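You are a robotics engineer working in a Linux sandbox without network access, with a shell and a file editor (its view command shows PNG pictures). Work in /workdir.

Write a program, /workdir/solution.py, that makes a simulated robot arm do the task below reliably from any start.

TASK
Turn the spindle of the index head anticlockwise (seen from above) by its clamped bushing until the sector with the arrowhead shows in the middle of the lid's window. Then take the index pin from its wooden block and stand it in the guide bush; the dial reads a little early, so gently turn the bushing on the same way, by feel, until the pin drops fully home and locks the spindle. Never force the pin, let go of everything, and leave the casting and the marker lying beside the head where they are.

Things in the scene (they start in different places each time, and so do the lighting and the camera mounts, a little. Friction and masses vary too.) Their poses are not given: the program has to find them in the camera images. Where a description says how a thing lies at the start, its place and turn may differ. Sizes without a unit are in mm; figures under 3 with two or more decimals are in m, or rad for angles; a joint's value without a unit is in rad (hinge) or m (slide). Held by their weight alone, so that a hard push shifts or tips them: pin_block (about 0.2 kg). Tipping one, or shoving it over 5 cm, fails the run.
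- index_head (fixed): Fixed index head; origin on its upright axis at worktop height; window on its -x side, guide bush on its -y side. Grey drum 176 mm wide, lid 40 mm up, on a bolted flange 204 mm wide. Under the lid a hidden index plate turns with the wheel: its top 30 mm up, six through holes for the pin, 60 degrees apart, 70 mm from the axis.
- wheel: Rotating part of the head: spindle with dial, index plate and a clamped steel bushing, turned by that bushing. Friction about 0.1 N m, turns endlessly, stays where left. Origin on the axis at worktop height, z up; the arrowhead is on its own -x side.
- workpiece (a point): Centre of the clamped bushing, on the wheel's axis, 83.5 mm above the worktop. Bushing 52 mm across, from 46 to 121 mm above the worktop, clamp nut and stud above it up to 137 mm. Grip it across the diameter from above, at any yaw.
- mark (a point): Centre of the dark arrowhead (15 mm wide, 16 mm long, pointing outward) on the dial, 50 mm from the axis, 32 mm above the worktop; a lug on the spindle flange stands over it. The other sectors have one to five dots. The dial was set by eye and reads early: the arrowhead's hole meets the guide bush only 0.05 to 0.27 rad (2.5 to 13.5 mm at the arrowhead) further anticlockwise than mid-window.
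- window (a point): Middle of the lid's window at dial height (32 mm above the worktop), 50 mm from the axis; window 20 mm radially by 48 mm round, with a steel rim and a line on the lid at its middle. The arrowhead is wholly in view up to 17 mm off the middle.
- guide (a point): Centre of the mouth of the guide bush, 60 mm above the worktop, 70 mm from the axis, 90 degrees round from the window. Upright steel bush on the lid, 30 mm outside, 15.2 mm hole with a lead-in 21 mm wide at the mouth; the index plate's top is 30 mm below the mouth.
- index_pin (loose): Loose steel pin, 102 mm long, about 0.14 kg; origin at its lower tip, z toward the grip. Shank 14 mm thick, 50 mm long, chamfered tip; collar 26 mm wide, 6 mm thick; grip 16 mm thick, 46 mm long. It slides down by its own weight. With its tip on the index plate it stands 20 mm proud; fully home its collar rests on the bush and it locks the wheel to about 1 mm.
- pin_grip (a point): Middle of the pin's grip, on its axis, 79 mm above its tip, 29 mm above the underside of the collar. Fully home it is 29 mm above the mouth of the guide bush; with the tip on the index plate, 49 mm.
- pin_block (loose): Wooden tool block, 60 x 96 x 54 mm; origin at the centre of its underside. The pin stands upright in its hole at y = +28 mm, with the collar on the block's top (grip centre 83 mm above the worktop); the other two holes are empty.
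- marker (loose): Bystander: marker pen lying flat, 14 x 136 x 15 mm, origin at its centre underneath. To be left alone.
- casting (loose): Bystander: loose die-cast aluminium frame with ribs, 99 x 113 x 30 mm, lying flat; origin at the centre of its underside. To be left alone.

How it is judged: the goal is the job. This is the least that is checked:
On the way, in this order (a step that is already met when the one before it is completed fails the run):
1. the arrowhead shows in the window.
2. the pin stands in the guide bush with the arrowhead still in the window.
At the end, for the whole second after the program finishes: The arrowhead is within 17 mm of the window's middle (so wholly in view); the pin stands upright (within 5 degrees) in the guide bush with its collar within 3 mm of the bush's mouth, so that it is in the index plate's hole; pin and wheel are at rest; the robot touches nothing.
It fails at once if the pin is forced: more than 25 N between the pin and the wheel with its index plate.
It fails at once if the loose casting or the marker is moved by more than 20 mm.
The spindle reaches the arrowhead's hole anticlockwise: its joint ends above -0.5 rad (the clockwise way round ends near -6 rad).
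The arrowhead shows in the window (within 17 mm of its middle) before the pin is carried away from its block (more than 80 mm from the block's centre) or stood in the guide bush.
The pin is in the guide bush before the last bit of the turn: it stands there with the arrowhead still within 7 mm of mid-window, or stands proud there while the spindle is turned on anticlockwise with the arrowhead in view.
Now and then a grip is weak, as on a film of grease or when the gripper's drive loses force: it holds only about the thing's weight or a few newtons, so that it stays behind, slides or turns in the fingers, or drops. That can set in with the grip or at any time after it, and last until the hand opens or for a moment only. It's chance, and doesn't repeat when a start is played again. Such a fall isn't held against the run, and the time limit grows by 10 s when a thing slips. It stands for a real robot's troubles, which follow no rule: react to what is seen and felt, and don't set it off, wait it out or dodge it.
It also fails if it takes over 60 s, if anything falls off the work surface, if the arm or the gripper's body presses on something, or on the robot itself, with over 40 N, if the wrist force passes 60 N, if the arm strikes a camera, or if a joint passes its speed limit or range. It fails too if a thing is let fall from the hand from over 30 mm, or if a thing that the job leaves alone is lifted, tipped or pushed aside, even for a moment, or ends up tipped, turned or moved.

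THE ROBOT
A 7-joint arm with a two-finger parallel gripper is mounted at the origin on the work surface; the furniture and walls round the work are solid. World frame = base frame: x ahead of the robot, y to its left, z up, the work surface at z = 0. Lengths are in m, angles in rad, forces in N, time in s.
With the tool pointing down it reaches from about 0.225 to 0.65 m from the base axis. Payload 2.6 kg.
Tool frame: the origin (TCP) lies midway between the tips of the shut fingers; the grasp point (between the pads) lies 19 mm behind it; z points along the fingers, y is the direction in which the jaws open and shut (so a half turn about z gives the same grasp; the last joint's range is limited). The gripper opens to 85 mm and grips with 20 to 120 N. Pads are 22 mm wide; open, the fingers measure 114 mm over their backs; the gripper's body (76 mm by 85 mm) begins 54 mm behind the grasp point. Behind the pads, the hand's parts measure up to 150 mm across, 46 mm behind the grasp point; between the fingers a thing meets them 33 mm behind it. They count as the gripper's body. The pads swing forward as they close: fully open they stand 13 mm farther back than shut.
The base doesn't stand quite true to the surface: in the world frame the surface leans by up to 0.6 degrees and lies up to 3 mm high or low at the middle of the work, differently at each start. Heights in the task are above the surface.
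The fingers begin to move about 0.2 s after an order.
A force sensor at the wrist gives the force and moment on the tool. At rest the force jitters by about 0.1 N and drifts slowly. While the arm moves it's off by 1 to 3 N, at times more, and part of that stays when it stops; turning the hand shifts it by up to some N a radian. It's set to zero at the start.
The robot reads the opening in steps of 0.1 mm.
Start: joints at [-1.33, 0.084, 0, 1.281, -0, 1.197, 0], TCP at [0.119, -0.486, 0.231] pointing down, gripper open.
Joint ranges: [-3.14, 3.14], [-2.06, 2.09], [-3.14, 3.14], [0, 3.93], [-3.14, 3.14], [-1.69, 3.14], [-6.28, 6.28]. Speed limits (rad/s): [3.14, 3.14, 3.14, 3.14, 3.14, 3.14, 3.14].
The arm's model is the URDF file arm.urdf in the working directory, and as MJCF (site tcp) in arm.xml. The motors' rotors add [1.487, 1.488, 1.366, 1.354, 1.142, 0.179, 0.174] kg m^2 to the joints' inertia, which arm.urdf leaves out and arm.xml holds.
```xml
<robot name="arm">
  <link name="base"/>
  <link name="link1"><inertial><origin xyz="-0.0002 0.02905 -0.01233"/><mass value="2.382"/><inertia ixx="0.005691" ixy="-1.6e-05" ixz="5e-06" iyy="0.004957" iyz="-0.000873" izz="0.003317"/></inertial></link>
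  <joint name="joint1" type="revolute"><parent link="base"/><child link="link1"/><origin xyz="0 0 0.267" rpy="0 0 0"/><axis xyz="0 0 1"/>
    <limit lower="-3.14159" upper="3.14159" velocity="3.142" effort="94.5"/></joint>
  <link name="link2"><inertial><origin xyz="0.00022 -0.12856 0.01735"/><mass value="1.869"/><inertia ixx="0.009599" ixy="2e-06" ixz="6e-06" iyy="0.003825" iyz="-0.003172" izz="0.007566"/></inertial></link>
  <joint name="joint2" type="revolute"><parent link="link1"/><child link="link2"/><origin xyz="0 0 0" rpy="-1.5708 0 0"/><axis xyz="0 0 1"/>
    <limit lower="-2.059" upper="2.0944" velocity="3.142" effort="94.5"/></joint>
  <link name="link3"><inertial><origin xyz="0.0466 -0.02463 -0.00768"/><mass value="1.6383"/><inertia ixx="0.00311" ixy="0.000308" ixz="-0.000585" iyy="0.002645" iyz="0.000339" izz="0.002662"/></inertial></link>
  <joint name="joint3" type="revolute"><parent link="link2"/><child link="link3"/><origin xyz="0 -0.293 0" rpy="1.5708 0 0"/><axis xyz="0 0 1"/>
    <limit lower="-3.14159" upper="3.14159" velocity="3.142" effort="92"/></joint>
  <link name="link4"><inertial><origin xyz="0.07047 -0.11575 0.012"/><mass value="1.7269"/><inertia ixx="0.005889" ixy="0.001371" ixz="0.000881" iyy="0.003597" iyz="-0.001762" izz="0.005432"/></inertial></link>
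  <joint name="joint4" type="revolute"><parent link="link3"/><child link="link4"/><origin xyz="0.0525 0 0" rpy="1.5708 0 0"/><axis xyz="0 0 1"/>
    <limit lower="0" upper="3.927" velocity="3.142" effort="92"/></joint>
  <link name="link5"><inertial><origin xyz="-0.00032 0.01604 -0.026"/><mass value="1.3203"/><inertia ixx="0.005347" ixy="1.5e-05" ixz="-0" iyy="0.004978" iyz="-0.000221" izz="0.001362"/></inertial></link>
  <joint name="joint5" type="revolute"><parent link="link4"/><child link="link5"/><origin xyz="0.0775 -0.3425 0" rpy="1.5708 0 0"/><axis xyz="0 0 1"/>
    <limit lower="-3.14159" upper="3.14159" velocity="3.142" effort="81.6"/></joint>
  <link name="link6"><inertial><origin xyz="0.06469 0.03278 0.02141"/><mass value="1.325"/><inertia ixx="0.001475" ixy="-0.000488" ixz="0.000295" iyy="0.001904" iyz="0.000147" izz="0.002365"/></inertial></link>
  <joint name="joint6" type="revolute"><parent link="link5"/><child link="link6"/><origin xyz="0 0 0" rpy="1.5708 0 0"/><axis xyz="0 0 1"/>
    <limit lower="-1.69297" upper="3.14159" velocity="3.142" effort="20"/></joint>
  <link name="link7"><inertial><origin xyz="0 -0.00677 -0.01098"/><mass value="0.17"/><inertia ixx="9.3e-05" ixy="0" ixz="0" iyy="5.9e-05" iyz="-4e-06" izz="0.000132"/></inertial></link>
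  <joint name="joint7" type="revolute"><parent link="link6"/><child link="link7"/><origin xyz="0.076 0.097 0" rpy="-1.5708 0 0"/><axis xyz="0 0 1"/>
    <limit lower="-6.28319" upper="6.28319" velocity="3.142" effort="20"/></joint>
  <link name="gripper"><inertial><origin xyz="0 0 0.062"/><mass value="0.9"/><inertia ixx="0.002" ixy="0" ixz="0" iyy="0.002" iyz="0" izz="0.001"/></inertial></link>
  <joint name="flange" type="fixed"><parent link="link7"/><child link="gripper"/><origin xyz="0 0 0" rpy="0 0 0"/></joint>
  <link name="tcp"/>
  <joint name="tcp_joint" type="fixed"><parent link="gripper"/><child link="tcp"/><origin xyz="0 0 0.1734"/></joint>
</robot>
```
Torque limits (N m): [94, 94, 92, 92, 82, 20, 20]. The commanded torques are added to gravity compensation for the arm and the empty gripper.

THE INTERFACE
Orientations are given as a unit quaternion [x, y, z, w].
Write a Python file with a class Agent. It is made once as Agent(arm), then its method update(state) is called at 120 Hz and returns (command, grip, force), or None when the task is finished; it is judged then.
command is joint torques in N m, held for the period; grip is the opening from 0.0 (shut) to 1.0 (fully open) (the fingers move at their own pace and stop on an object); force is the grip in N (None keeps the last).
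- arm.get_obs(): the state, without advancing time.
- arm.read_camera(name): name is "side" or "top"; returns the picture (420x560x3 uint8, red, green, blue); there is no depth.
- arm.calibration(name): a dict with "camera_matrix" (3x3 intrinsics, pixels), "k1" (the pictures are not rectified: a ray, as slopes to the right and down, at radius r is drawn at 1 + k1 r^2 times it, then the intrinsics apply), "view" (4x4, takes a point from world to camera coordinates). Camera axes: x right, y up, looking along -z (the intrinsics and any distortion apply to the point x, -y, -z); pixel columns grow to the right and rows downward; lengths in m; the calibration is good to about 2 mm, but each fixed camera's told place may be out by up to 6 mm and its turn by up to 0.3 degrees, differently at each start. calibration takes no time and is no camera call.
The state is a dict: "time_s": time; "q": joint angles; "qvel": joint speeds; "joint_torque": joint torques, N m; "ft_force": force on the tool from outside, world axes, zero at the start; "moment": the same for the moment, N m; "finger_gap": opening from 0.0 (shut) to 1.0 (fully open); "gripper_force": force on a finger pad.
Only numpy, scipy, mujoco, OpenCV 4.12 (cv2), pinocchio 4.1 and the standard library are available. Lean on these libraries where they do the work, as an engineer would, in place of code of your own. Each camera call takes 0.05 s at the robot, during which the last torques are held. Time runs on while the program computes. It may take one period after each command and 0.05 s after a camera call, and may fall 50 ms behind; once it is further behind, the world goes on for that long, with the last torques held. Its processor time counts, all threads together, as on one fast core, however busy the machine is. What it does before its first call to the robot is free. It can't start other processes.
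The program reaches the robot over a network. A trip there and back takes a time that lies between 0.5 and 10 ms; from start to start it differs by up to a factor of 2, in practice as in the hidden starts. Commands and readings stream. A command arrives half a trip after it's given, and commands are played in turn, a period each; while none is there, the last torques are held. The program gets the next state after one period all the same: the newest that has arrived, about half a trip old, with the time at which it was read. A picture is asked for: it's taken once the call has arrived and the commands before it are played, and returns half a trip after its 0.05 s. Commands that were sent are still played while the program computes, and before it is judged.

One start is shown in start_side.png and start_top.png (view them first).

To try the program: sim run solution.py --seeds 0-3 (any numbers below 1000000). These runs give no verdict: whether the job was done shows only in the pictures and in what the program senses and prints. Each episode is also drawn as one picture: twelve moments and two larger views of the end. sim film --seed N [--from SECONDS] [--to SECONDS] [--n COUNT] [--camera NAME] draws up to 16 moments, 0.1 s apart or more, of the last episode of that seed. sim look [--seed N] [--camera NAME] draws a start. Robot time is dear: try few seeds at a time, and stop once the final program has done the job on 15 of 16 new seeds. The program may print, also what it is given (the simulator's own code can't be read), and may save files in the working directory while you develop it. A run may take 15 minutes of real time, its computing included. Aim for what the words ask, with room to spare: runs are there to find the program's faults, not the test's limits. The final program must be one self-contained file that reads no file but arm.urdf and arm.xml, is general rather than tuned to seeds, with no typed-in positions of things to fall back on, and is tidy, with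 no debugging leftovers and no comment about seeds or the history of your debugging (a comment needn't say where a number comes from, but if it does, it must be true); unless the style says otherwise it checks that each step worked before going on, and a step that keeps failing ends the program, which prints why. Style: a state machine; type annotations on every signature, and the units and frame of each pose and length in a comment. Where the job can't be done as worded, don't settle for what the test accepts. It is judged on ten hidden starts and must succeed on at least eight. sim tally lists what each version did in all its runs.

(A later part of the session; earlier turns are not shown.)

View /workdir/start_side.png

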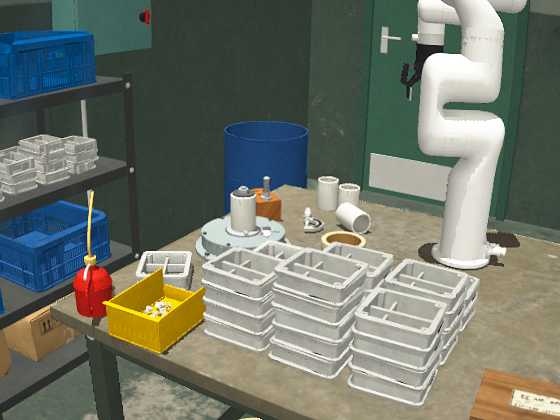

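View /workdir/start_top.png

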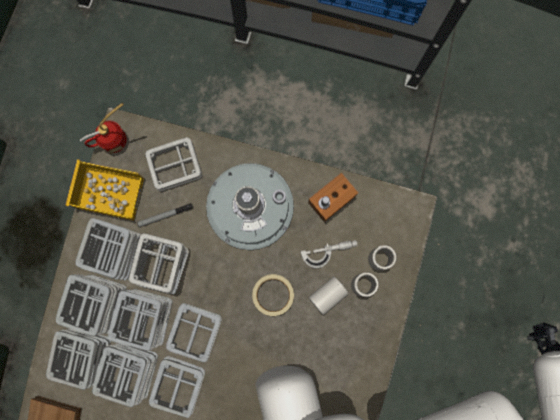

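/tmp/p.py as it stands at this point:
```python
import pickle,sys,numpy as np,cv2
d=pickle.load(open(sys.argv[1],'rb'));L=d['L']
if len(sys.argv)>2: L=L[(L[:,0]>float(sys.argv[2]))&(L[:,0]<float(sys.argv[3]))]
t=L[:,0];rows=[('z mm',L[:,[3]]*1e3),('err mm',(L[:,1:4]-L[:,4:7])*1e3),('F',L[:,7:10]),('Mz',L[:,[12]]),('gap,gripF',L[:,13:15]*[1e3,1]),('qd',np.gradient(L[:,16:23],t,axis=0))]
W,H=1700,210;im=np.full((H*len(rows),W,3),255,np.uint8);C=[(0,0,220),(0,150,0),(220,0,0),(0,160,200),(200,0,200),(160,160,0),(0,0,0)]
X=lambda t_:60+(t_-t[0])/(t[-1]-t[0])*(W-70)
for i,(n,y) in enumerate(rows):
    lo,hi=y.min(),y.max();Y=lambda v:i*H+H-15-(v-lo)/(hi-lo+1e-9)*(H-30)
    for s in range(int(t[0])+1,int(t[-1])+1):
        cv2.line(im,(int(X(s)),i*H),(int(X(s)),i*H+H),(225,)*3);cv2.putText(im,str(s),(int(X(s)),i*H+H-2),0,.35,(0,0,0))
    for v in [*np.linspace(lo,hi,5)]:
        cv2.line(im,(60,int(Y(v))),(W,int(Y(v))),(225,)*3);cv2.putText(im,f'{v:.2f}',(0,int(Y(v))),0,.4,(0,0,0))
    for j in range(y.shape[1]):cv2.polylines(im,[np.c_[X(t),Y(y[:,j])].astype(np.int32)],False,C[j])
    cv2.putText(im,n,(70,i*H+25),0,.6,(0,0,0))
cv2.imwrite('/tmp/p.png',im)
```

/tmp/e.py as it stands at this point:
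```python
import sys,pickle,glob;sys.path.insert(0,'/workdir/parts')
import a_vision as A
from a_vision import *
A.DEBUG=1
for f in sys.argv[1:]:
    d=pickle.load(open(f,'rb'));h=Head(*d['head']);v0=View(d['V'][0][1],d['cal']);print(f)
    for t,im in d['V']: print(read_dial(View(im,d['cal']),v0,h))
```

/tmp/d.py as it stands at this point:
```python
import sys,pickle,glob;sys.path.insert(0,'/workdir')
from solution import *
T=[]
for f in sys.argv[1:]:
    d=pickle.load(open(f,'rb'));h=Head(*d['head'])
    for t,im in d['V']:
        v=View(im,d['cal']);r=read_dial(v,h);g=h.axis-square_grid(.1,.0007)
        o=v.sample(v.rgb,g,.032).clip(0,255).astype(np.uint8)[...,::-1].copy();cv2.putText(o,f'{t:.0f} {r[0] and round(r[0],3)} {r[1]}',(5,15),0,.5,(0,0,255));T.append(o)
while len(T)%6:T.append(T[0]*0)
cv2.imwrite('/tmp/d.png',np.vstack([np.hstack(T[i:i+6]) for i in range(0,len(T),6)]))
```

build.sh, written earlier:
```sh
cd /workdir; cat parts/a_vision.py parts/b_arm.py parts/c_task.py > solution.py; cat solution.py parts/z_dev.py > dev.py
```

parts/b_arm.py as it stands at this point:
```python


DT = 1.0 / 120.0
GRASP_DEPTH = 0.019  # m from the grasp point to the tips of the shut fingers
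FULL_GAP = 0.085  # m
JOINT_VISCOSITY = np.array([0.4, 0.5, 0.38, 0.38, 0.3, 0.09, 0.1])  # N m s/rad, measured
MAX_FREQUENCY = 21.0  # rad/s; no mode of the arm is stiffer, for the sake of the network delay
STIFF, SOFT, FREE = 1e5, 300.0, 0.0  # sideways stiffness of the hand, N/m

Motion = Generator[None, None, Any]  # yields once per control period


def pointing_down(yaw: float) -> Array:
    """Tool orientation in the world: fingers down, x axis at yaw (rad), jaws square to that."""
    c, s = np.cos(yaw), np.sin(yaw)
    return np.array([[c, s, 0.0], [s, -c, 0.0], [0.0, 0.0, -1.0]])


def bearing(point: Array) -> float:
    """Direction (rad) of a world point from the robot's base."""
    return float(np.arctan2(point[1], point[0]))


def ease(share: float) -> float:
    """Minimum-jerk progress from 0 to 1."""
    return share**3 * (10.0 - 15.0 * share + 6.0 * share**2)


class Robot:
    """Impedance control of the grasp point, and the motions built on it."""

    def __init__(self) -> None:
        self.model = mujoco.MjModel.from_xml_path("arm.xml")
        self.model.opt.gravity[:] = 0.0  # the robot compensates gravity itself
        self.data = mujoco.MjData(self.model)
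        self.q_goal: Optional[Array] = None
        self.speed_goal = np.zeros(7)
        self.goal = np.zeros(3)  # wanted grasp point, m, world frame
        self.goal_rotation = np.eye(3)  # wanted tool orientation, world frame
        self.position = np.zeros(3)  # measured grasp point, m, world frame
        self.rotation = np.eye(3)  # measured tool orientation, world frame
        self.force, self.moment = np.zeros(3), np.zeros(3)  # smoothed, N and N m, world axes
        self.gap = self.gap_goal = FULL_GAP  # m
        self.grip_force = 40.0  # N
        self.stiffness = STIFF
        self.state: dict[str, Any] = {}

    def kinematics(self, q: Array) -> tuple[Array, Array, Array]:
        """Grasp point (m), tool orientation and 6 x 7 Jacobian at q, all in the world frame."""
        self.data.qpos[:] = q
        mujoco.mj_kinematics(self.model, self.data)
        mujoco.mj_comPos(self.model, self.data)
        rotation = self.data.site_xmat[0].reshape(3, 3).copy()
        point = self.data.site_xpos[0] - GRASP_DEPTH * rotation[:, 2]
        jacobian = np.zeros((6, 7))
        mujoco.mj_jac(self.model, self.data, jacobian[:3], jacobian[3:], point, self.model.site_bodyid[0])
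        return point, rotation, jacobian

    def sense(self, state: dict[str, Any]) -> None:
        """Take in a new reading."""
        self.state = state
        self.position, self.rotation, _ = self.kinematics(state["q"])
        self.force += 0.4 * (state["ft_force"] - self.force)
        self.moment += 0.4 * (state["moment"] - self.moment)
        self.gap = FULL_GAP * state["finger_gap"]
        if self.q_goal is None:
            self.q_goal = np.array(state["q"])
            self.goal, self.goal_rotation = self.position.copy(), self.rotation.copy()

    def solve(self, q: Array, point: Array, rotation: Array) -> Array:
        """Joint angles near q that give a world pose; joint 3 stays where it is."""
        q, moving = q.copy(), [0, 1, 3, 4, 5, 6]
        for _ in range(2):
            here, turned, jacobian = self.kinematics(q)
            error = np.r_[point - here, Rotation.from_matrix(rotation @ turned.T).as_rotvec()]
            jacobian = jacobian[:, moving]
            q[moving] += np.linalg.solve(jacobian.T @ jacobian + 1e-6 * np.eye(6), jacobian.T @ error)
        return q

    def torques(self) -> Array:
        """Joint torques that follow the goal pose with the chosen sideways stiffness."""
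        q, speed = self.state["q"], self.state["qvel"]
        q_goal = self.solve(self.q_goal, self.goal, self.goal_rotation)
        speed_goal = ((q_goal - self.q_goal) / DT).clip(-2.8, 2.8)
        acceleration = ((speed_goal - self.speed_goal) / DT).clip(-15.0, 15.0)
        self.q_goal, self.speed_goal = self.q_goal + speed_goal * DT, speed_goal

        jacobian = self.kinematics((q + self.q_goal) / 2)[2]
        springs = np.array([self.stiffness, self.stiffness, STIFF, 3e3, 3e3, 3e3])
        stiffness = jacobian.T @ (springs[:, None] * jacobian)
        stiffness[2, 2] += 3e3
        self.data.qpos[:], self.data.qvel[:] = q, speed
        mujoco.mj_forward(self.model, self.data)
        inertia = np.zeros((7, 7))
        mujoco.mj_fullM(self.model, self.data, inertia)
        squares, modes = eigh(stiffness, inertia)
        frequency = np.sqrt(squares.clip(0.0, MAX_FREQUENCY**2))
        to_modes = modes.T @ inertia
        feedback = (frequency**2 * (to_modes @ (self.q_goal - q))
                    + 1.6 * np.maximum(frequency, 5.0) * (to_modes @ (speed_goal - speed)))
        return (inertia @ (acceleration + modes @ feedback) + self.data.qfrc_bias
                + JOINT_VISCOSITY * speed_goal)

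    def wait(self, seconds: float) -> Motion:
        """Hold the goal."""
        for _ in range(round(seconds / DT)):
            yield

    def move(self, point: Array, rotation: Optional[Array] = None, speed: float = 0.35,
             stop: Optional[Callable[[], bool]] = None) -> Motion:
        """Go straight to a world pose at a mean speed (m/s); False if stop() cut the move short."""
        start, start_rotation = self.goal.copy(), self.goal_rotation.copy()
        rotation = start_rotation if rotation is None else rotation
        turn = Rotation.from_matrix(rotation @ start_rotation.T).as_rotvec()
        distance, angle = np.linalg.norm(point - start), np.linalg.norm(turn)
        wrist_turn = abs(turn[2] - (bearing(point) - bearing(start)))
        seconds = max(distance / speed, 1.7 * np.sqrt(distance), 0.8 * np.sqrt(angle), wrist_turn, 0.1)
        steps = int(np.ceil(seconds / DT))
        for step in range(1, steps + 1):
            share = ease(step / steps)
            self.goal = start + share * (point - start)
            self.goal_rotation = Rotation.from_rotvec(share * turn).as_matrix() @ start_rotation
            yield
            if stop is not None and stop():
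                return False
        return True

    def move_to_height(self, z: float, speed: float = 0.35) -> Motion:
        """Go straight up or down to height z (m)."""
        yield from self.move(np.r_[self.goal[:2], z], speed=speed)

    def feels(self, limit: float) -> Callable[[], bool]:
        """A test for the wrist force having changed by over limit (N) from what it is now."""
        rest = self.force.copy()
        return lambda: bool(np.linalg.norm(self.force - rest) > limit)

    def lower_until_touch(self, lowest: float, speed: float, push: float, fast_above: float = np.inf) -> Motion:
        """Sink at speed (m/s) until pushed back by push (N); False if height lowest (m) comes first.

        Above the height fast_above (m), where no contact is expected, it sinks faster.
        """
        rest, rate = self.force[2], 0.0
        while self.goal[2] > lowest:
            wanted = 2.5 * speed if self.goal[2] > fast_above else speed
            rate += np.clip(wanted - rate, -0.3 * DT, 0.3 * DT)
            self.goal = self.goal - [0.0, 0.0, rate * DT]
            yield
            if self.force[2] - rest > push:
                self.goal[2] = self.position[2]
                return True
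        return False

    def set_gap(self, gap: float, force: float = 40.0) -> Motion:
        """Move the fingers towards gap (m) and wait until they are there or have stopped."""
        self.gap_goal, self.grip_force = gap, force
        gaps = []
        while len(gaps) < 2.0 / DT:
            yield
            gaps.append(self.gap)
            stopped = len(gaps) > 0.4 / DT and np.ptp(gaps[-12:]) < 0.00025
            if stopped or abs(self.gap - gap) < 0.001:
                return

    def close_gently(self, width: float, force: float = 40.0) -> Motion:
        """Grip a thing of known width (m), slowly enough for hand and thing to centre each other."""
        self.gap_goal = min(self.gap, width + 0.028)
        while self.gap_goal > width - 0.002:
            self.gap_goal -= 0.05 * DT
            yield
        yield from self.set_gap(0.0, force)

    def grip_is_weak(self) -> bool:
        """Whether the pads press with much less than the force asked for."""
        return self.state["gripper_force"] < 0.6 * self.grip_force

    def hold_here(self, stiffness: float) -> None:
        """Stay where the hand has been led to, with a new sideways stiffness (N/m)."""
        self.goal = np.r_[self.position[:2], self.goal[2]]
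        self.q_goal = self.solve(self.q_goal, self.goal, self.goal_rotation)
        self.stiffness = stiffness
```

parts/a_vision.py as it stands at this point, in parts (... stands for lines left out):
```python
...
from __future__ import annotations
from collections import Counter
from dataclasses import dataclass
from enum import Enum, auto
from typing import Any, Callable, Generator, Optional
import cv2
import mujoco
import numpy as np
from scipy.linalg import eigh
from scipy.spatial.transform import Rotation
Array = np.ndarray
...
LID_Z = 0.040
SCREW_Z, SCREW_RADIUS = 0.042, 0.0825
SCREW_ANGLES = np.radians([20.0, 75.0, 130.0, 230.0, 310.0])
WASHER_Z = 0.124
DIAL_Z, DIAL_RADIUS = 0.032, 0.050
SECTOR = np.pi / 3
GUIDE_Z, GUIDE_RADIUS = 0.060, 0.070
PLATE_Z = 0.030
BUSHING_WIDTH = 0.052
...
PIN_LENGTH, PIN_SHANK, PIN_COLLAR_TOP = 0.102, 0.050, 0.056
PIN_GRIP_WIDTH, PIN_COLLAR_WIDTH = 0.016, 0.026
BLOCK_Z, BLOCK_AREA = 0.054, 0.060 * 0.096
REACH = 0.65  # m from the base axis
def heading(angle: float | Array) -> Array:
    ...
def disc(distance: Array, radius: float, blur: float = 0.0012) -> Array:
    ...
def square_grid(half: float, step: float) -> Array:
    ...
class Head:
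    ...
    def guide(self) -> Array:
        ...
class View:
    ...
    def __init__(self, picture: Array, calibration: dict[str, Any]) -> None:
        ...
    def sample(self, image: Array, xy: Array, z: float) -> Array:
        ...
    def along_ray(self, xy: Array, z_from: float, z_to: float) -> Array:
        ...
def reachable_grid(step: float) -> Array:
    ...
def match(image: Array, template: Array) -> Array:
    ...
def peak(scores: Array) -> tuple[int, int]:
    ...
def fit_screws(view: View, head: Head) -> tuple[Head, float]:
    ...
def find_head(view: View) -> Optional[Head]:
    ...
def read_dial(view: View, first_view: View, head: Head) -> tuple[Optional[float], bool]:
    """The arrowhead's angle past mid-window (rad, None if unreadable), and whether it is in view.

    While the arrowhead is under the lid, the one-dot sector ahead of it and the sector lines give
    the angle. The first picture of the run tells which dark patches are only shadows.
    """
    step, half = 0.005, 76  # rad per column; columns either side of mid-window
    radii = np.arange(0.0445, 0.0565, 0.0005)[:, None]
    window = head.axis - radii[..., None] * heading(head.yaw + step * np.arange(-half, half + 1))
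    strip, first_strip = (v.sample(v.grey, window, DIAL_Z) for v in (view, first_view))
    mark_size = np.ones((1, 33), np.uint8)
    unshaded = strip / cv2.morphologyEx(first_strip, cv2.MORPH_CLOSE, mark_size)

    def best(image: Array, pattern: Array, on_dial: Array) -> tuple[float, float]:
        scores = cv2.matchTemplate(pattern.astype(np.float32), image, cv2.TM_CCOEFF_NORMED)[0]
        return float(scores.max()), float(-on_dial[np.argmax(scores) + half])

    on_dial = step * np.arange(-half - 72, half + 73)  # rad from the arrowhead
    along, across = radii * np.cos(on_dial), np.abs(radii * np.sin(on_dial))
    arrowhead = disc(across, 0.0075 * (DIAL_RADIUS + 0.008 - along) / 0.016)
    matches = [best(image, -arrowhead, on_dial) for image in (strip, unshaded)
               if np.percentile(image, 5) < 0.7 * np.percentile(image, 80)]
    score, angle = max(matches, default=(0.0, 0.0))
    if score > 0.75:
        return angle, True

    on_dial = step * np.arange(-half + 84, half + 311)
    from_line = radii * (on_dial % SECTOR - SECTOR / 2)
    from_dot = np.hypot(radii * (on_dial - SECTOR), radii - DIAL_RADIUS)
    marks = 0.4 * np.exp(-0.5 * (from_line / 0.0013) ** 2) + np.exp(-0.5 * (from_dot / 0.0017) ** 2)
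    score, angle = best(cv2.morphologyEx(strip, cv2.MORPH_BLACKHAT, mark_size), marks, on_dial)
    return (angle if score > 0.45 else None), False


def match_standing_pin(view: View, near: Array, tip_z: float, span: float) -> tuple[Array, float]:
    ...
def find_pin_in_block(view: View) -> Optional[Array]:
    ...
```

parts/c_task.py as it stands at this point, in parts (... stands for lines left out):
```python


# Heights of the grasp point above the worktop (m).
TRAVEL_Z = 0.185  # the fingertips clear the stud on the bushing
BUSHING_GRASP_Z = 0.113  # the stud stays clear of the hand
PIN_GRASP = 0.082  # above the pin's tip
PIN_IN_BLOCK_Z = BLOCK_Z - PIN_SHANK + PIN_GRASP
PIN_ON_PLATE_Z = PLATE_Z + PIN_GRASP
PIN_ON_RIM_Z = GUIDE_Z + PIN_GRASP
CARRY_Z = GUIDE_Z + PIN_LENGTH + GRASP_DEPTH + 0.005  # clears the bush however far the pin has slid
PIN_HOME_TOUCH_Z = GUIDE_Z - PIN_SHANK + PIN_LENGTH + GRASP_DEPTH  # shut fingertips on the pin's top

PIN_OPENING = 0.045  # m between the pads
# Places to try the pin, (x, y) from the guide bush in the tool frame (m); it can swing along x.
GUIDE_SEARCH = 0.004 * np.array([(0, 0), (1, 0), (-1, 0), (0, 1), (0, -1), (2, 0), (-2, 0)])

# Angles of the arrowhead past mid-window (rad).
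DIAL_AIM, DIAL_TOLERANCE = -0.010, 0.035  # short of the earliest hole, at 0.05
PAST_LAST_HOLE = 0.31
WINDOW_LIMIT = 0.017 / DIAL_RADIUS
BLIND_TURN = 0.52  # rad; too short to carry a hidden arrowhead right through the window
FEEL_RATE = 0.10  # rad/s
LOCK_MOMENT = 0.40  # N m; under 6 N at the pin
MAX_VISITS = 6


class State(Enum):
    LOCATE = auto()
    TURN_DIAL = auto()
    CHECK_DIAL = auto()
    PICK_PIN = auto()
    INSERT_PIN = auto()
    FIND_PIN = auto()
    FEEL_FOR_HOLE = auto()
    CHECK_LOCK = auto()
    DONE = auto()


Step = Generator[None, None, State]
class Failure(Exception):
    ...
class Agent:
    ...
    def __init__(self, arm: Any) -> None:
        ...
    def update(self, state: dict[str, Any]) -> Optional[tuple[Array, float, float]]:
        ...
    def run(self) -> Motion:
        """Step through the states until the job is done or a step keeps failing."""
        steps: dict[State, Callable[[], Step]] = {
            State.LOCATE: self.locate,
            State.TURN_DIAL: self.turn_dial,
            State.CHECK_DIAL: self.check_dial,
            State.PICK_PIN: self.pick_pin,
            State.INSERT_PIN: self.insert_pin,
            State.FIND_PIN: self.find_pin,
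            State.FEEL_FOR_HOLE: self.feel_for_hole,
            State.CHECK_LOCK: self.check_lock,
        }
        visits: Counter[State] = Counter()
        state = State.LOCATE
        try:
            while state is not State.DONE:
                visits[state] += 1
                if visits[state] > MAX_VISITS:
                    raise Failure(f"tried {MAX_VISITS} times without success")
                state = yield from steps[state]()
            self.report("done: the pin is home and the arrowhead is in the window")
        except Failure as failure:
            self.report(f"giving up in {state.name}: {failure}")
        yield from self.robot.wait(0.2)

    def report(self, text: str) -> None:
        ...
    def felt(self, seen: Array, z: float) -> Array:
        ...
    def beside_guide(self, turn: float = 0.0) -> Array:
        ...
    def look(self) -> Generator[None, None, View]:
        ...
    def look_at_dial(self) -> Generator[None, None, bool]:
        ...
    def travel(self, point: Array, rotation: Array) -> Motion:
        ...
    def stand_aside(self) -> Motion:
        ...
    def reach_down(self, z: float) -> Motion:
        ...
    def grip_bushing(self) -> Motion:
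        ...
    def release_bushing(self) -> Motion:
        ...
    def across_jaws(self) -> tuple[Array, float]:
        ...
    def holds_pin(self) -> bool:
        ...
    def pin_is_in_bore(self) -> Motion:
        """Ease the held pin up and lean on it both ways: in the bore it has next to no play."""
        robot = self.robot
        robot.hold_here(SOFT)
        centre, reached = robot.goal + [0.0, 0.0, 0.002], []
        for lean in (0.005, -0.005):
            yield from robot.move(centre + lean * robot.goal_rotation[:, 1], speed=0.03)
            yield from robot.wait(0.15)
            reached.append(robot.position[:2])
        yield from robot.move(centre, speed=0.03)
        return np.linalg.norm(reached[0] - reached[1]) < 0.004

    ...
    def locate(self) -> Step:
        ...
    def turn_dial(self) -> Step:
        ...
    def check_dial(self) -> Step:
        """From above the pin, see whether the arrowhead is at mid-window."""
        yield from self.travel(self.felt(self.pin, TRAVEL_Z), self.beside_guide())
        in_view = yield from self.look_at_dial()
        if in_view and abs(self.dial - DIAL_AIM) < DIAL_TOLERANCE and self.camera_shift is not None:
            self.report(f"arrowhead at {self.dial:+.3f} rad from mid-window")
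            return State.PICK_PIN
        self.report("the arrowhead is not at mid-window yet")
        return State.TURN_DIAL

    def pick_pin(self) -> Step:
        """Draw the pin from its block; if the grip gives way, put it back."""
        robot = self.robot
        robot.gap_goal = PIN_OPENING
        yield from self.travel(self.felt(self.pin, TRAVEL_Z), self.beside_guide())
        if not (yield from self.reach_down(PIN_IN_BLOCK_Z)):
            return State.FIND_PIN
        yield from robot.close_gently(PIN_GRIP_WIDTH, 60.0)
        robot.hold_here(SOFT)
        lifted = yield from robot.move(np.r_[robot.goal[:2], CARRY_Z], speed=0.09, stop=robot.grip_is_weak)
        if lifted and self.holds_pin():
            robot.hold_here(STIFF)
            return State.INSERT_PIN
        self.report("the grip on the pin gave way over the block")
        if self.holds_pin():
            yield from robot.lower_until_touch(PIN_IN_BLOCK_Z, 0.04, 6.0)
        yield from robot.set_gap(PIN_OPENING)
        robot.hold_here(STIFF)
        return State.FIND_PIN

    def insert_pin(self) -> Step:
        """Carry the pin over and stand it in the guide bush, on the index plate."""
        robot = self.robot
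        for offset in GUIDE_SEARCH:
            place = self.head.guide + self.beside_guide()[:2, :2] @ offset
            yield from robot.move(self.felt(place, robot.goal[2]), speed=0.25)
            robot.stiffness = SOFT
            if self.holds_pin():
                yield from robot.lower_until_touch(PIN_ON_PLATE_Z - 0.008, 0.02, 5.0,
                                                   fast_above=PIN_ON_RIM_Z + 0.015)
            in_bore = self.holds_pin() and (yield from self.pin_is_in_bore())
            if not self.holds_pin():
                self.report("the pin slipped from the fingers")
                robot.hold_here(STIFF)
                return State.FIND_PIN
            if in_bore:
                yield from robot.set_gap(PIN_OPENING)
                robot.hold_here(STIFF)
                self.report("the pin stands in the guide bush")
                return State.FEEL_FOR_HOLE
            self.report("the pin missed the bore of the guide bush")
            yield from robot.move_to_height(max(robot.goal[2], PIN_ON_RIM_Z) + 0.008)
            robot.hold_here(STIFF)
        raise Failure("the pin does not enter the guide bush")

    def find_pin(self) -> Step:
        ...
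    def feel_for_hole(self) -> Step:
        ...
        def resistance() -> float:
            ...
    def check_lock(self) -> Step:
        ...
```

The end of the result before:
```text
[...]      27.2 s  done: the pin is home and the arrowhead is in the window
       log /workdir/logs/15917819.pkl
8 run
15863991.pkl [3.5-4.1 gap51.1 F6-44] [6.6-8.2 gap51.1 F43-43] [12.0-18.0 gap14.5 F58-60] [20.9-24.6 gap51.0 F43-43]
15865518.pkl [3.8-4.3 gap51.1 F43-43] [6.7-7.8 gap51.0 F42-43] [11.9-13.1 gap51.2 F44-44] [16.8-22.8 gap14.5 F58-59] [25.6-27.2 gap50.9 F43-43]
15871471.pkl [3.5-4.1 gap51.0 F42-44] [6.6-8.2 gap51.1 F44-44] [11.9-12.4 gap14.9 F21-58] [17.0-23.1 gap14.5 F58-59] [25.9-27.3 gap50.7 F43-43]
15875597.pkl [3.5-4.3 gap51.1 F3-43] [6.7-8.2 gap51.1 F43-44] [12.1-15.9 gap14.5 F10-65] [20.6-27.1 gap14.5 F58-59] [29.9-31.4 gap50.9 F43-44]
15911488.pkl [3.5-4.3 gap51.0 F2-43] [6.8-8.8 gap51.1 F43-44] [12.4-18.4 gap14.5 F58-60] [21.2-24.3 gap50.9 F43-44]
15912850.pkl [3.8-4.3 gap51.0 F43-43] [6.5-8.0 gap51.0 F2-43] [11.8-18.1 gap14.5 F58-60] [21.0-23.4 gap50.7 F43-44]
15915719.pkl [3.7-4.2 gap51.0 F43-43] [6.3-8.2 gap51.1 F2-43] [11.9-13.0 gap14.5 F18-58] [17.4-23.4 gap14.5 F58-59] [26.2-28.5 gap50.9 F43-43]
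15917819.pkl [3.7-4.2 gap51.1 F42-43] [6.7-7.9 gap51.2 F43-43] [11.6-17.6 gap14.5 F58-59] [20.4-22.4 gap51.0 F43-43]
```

```bash
cd /workdir; python /tmp/p.py logs/15875597.pkl 11.5 31.5;cp /tmp/p.png /tmp/p1.png; python /tmp/p.py logs/15915719.pkl 11.5 14; sim film --seed 21 --from 12.9 --to 16.5 --n 12 --camera side; sim tally | tail -2; python /tmp/e.py logs/15865518.pkl; python /tmp/d.py 2>/dev/null
```

View /tmp/p1.png

View /tmp/p.png

```text
picture: /workdir/pics/part_0_21.png
version 5, dev.py: 8 runs, on seeds 20-27; peak wrist force 17 N, highest fall 38 mm, largest shift of a thing to be left alone 3 mm
The program as it stands hasn't run.
logs/15865518.pkl
(-0.35000000000000003, True)
(-0.505, False)
(-0.01, True)
(0.085, True)
```

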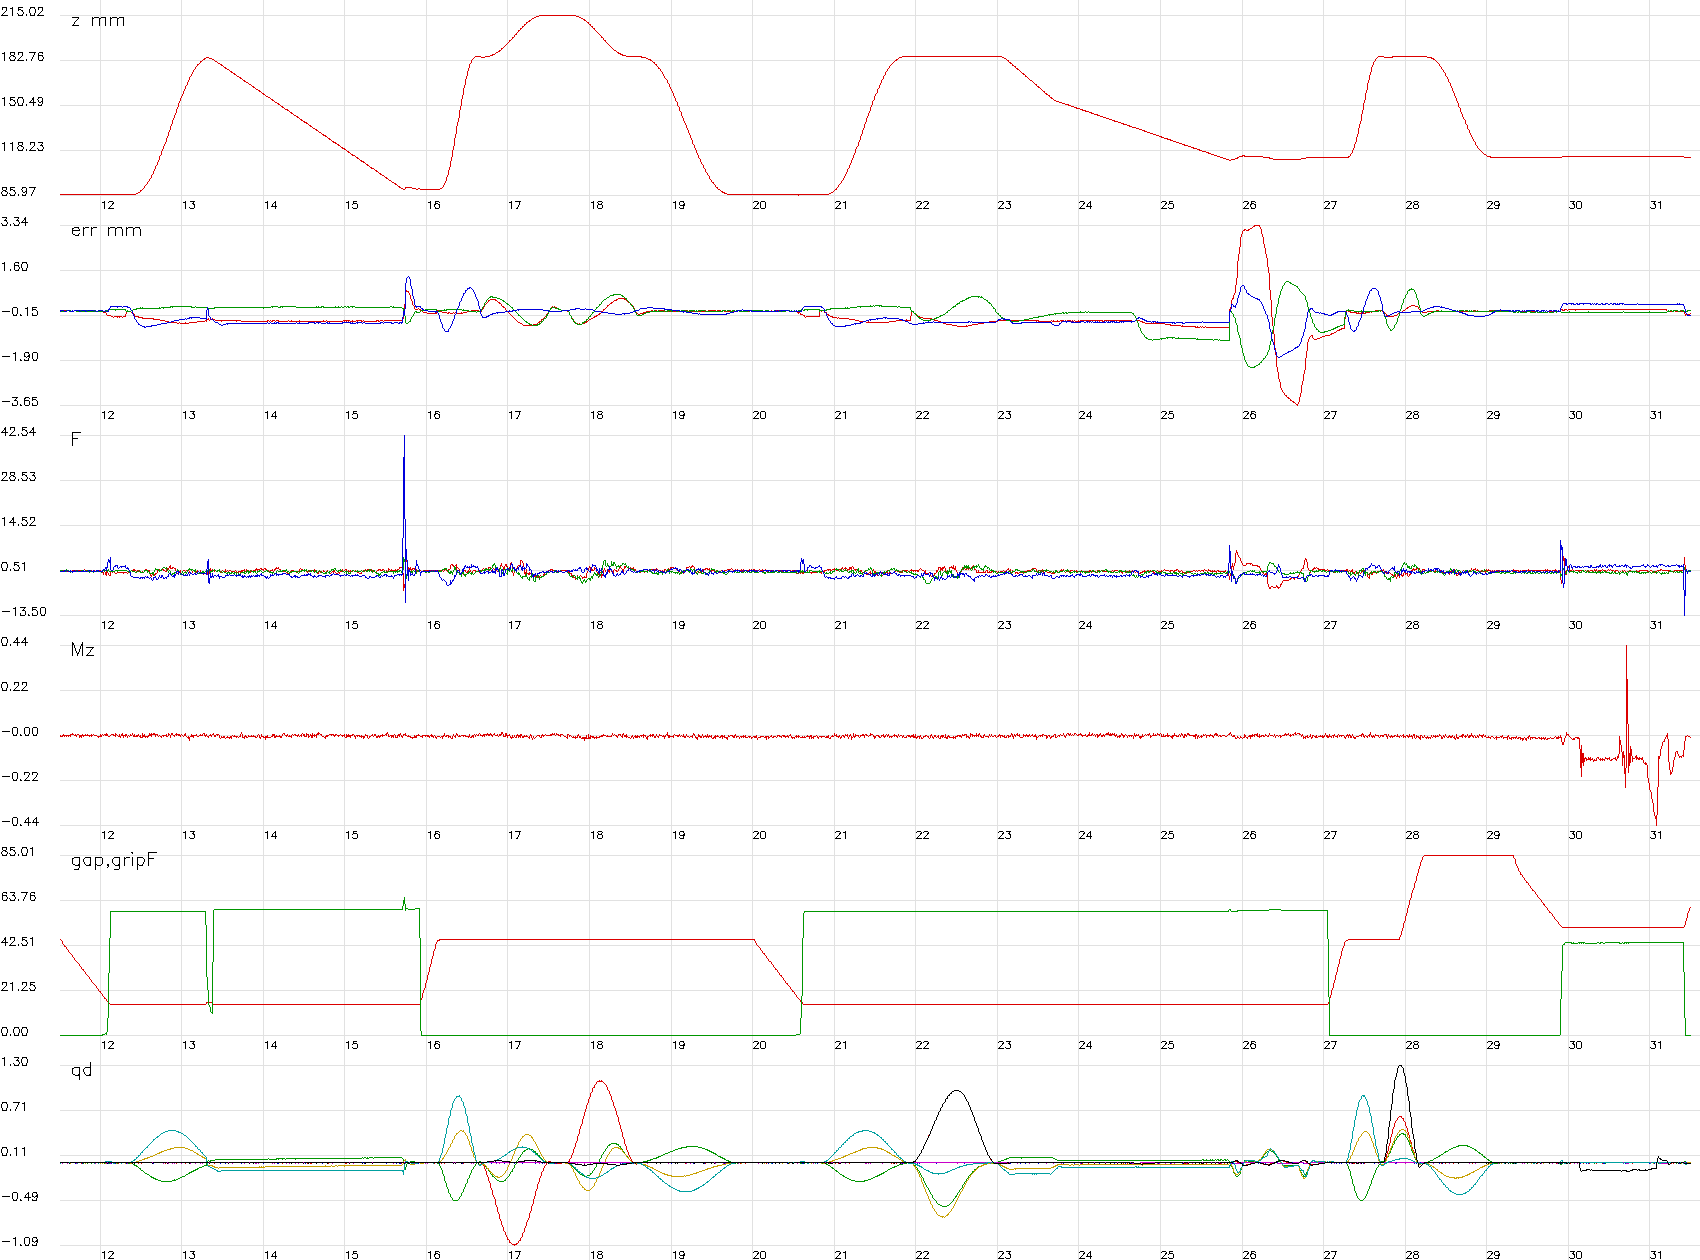

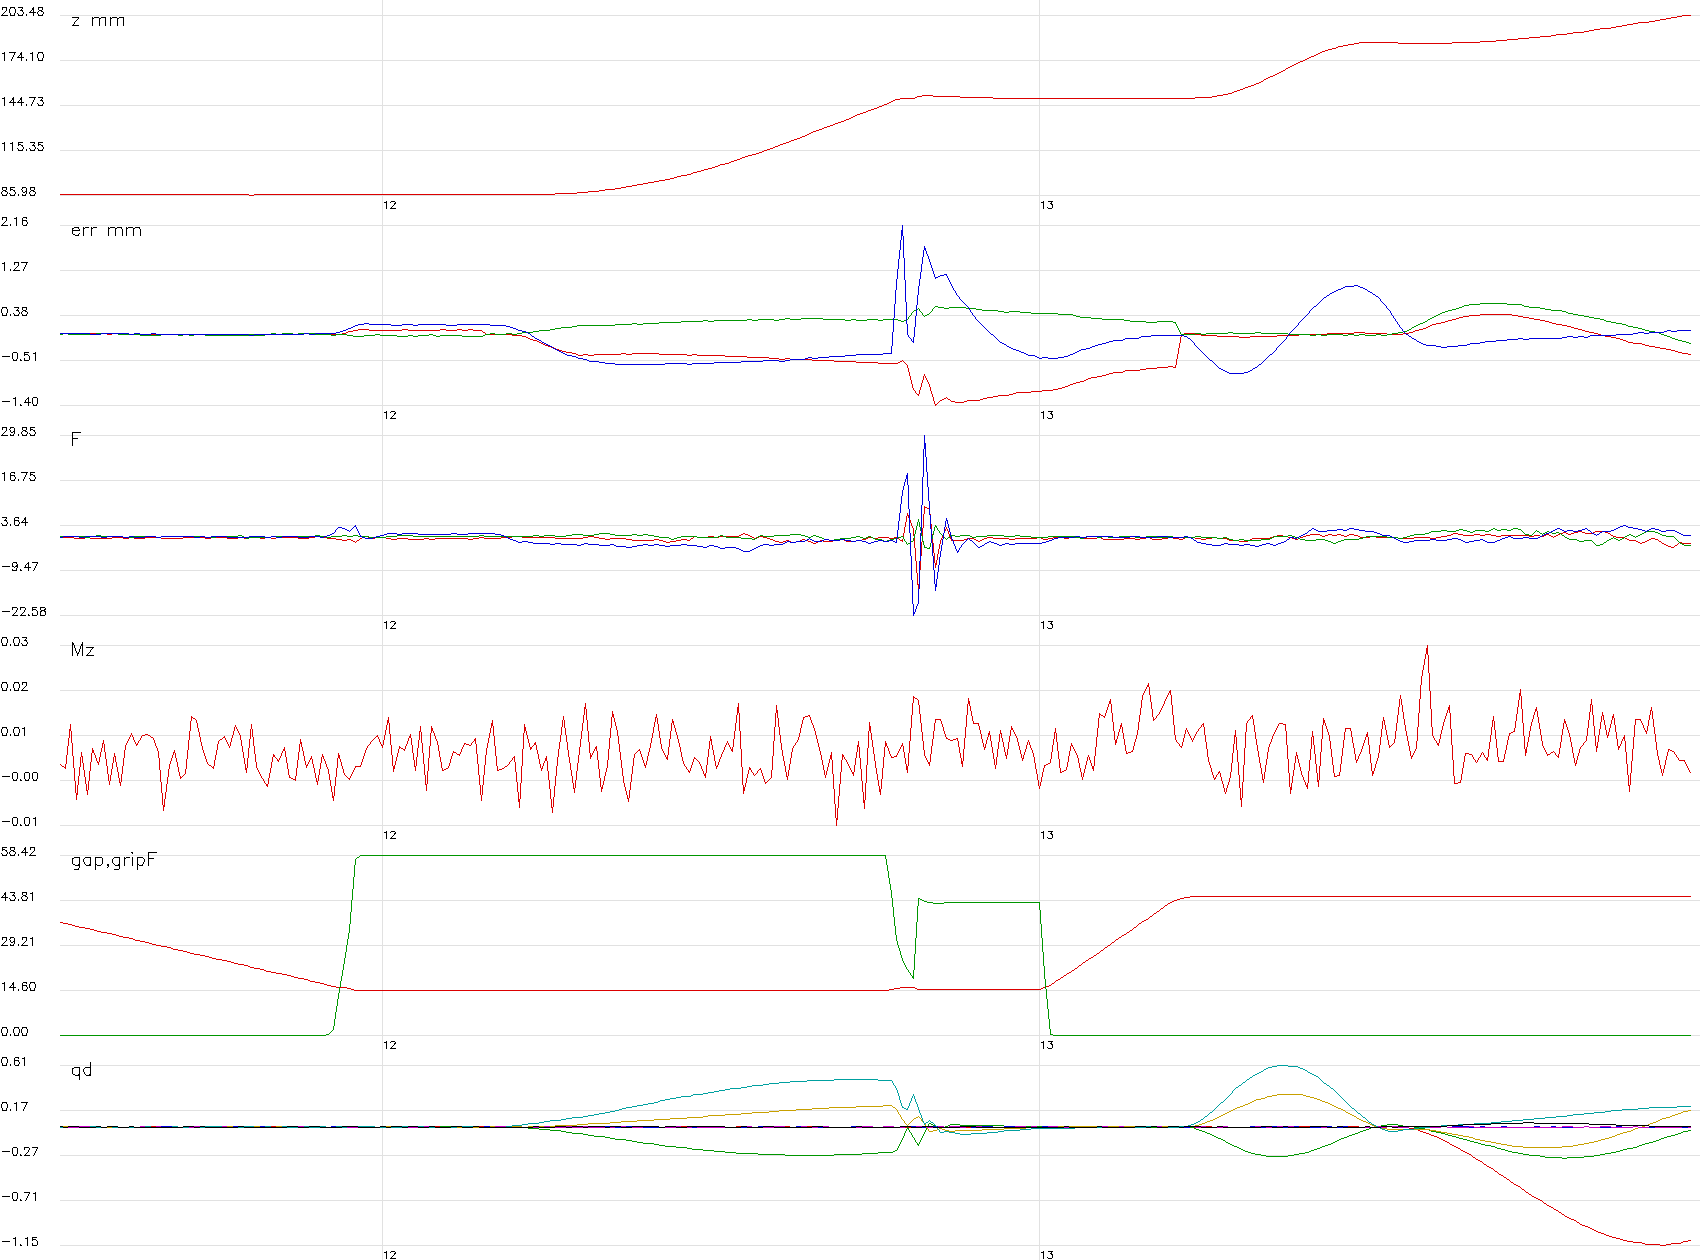

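```bash
cd /workdir; python - <<'E'
p='parts/b_arm.py';s=open(p).read()
s=s.replace('''                self.goal[2] = self.position[2]
                return True''','''                self.shift_goal(np.r_[self.goal[:2], self.position[2]])
                return True''')
s=s.replace('''        self.goal = np.r_[self.position[:2], self.goal[2]]
        self.q_goal = self.solve(self.q_goal, self.goal, self.goal_rotation)
''','''        self.shift_goal(np.r_[self.position[:2], self.goal[2]])
''')
s=s.replace('''    def wait(self''','''    def shift_goal(self, point: Array) -> None:
        """Put the goal at a nearby world point (m) without feeding the jump forward as a motion."""
        self.goal = point
        self.q_goal = self.solve(self.q_goal, point, self.goal_rotation)

    def wait(self''')
open(p,'w').write(s)
p='parts/a_vision.py';s=open(p).read()
s=s.replace("np.arange(-half + 84, half + 311)","np.arange(-half + 84, half + 287)  # beyond this, a lone line is ambiguous")
open(p,'w').write(s)
p='parts/c_task.py';s=open(p).read()
a=s.index('    def pick_pin');b=s.index('    def insert_pin')
s=s[:a]+'''    def pick_pin(self) -> Step:
        """Draw the pin from its block."""
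        robot = self.robot
        robot.gap_goal = PIN_OPENING
        yield from self.travel(self.felt(self.pin, TRAVEL_Z), self.beside_guide())
        if not (yield from self.reach_down(PIN_IN_BLOCK_Z)):
            return State.FIND_PIN
        yield from robot.close_gently(PIN_GRIP_WIDTH, PIN_GRIP_FORCE)
        robot.hold_here(SOFT)
        lifted = yield from robot.move(np.r_[robot.goal[:2], CARRY_Z], speed=0.09, stop=robot.grip_is_weak)
        if not lifted or not self.holds_pin():
            self.report("the grip on the pin gave way over the block")
            return State.RETURN_PIN
        robot.hold_here(STIFF)
        return State.INSERT_PIN

    def return_pin(self) -> Step:
        """Lower a badly held pin back into its block, so as to grip it afresh."""
        robot = self.robot
        yield from robot.wait(0.2)  # the jolt of stopping would read as a touch
        if self.holds_pin():
            yield from robot.lower_until_touch(PIN_IN_BLOCK_Z, 0.02, 5.0,
                                               fast_above=PIN_IN_BLOCK_Z + 0.020)
        if self.holds_pin() and robot.position[2] > PIN_IN_BLOCK_Z + PIN_SLIDE + 0.004:
            self.report("the pin missed its hole in the block and is still held: carrying on")
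            yield from robot.move_to_height(CARRY_Z, speed=0.09)
            robot.hold_here(STIFF)
            return State.INSERT_PIN
        yield from robot.set_gap(PIN_OPENING)
        robot.hold_here(STIFF)
        return State.FIND_PIN

'''+s[b:]
s=s.replace("    PICK_PIN = auto()\n","    PICK_PIN = auto()\n    RETURN_PIN = auto()\n").replace("            State.INSERT_PIN: self","            State.RETURN_PIN: self.return_pin,\n            State.INSERT_PIN: self")
s=s.replace('''CARRY_Z = GUIDE_Z + PIN_LENGTH + GRASP_DEPTH + 0.005  # clears''','''CARRY_Z = PIN_ON_RIM_Z + PIN_SLIDE + 0.005  # clears''')
s=s.replace('''PIN_GRASP = 0.082  # above the pin's tip
''','')
s=s.replace('''# Heights of the grasp''','''PIN_GRASP = 0.082  # m from the pin's tip to the grasp point
PIN_SLIDE = PIN_LENGTH - PIN_GRASP + GRASP_DEPTH  # m that the pin can slide before it leaves the pads
PIN_OPENING = 0.045  # m between the pads
PIN_GRIP_FORCE = 60.0  # N

# Heights of the grasp''').replace('''PIN_OPENING = 0.045  # m between the pads
# Places''','# Places')
s=s.replace('''            if in_bore:
''','''            if in_bore:
                yield from robot.lower_until_touch(PIN_ON_PLATE_Z - 0.008, 0.015, 4.0)
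''')
s=s.replace('''        yield from robot.move(centre, speed=0.03)
        return np.linalg.norm(reached[0] - reached[1]) < 0.004''','''        yield from robot.move(centre, speed=0.03)
        yield from robot.wait(0.1)
        return np.linalg.norm(reached[0] - reached[1]) < 0.0045''')
s=s.replace('''        self.report("the arrowhead is not at mid-window yet")
''','''        self.report("the arrowhead is not at mid-window yet")
        if not in_view and self.dial is not None:  # the marks have misled once, or the grip slipped
            self.dial = max(self.dial, -BLIND_TURN)
''')
open(p,'w').write(s)
E
cat >> parts/z_dev.py <<'E'
    def pin_is_in_bore(s):
        P=[]; g=super().pin_is_in_bore(); z=s.robot.position[2]
        try:
            while True:
                next(g); P.append(s.robot.position[:2]@s.robot.goal_rotation[:2,1]); yield
        except StopIteration as e:
            print('   play mm',round(1e3*np.ptp(P),1),'h',round(1e3*(z-PIN_ON_PLATE_Z),1)); return e.value
E
sh build.sh; cat > /tmp/inject.py <<'E'


# Test rig only: false weak-grip alarms, a badly aimed first insertion, a pin held high.
_B = Agent
class Agent(_B):
    def __init__(s, arm):
        super().__init__(arm); s.n=0; s.ins=0
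        r=s.robot; real=r.grip_is_weak
        def weak():
            if s.n==0 and r.position[2]>.148: s.n=1; return True
            return real()
        r.grip_is_weak=weak
    def insert_pin(s):
        true=s.camera_shift.copy(); s.camera_shift=true+s.beside_guide()[:2,0]*.0075
        r=yield from super().insert_pin()
        s.camera_shift=true
        return r
E
cat dev.py /tmp/inject.py > rig.py; mv logs/* old/; sim run rig.py --seeds 30-31 | grep -v drawn; sim tally | tail -2; python /tmp/p.py $(ls logs/*|head -1) 11 34
```

View /tmp/p.png

```text
seed 30: ran (38.67 s)
  peaks (forces smoothed over 0.04 s; joint_speed as a share of its limit): {'wrist_N': 10.99, 'joint_speed': 0.6}
  printed:
      9.5 s  the arrowhead is not at mid-window yet
     15.1 s  the arrowhead is not at mid-window yet
     20.6 s  the arrowhead is not at mid-window yet
     26.1 s  the arrowhead is not at mid-window yet
     31.6 s  the arrowhead is not at mid-window yet
     37.1 s  the arrowhead is not at mid-window yet
     37.1 s  giving up in TURN_DIAL: tried 6 times without success
       log /workdir/logs/16100860.pkl
seed 31: ran (46.5 s)
  peaks (forces smoothed over 0.04 s; joint_speed as a share of its limit): {'wrist_N': 11.04, 'joint_speed': 0.6}
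  printed:
      9.1 s  the arrowhead is not at mid-window yet
     14.2 s  arrowhead at +0.005 rad from mid-window
     17.2 s  the grip on the pin gave way over the block
       play mm 10.6 h 30.0
     28.3 s  the pin missed the bore of the guide bush
       play mm 10.6 h 30.0
     30.2 s  the pin missed the bore of the guide bush
       play mm 3.8 h 0.3
     34.2 s  the pin stands in the guide bush
       guide err mm [0.3 6.2 0.4] shift [ -7.4 -10.1]
     39.9 s  the spindle stopped after +0.282 rad
     45.0 s  pin top +1.1 mm from home, arrowhead at +0.280 rad
     45.0 s  done: the pin is home and the arrowhead is in the window
       log /workdir/logs/16119661.pkl
2 run
version 6, rig.py: 2 runs, on seeds 30-31; peak wrist force 11 N, highest fall 8 mm, largest shift of a thing to be left alone 1 mm
The program as it stands hasn't run.
```

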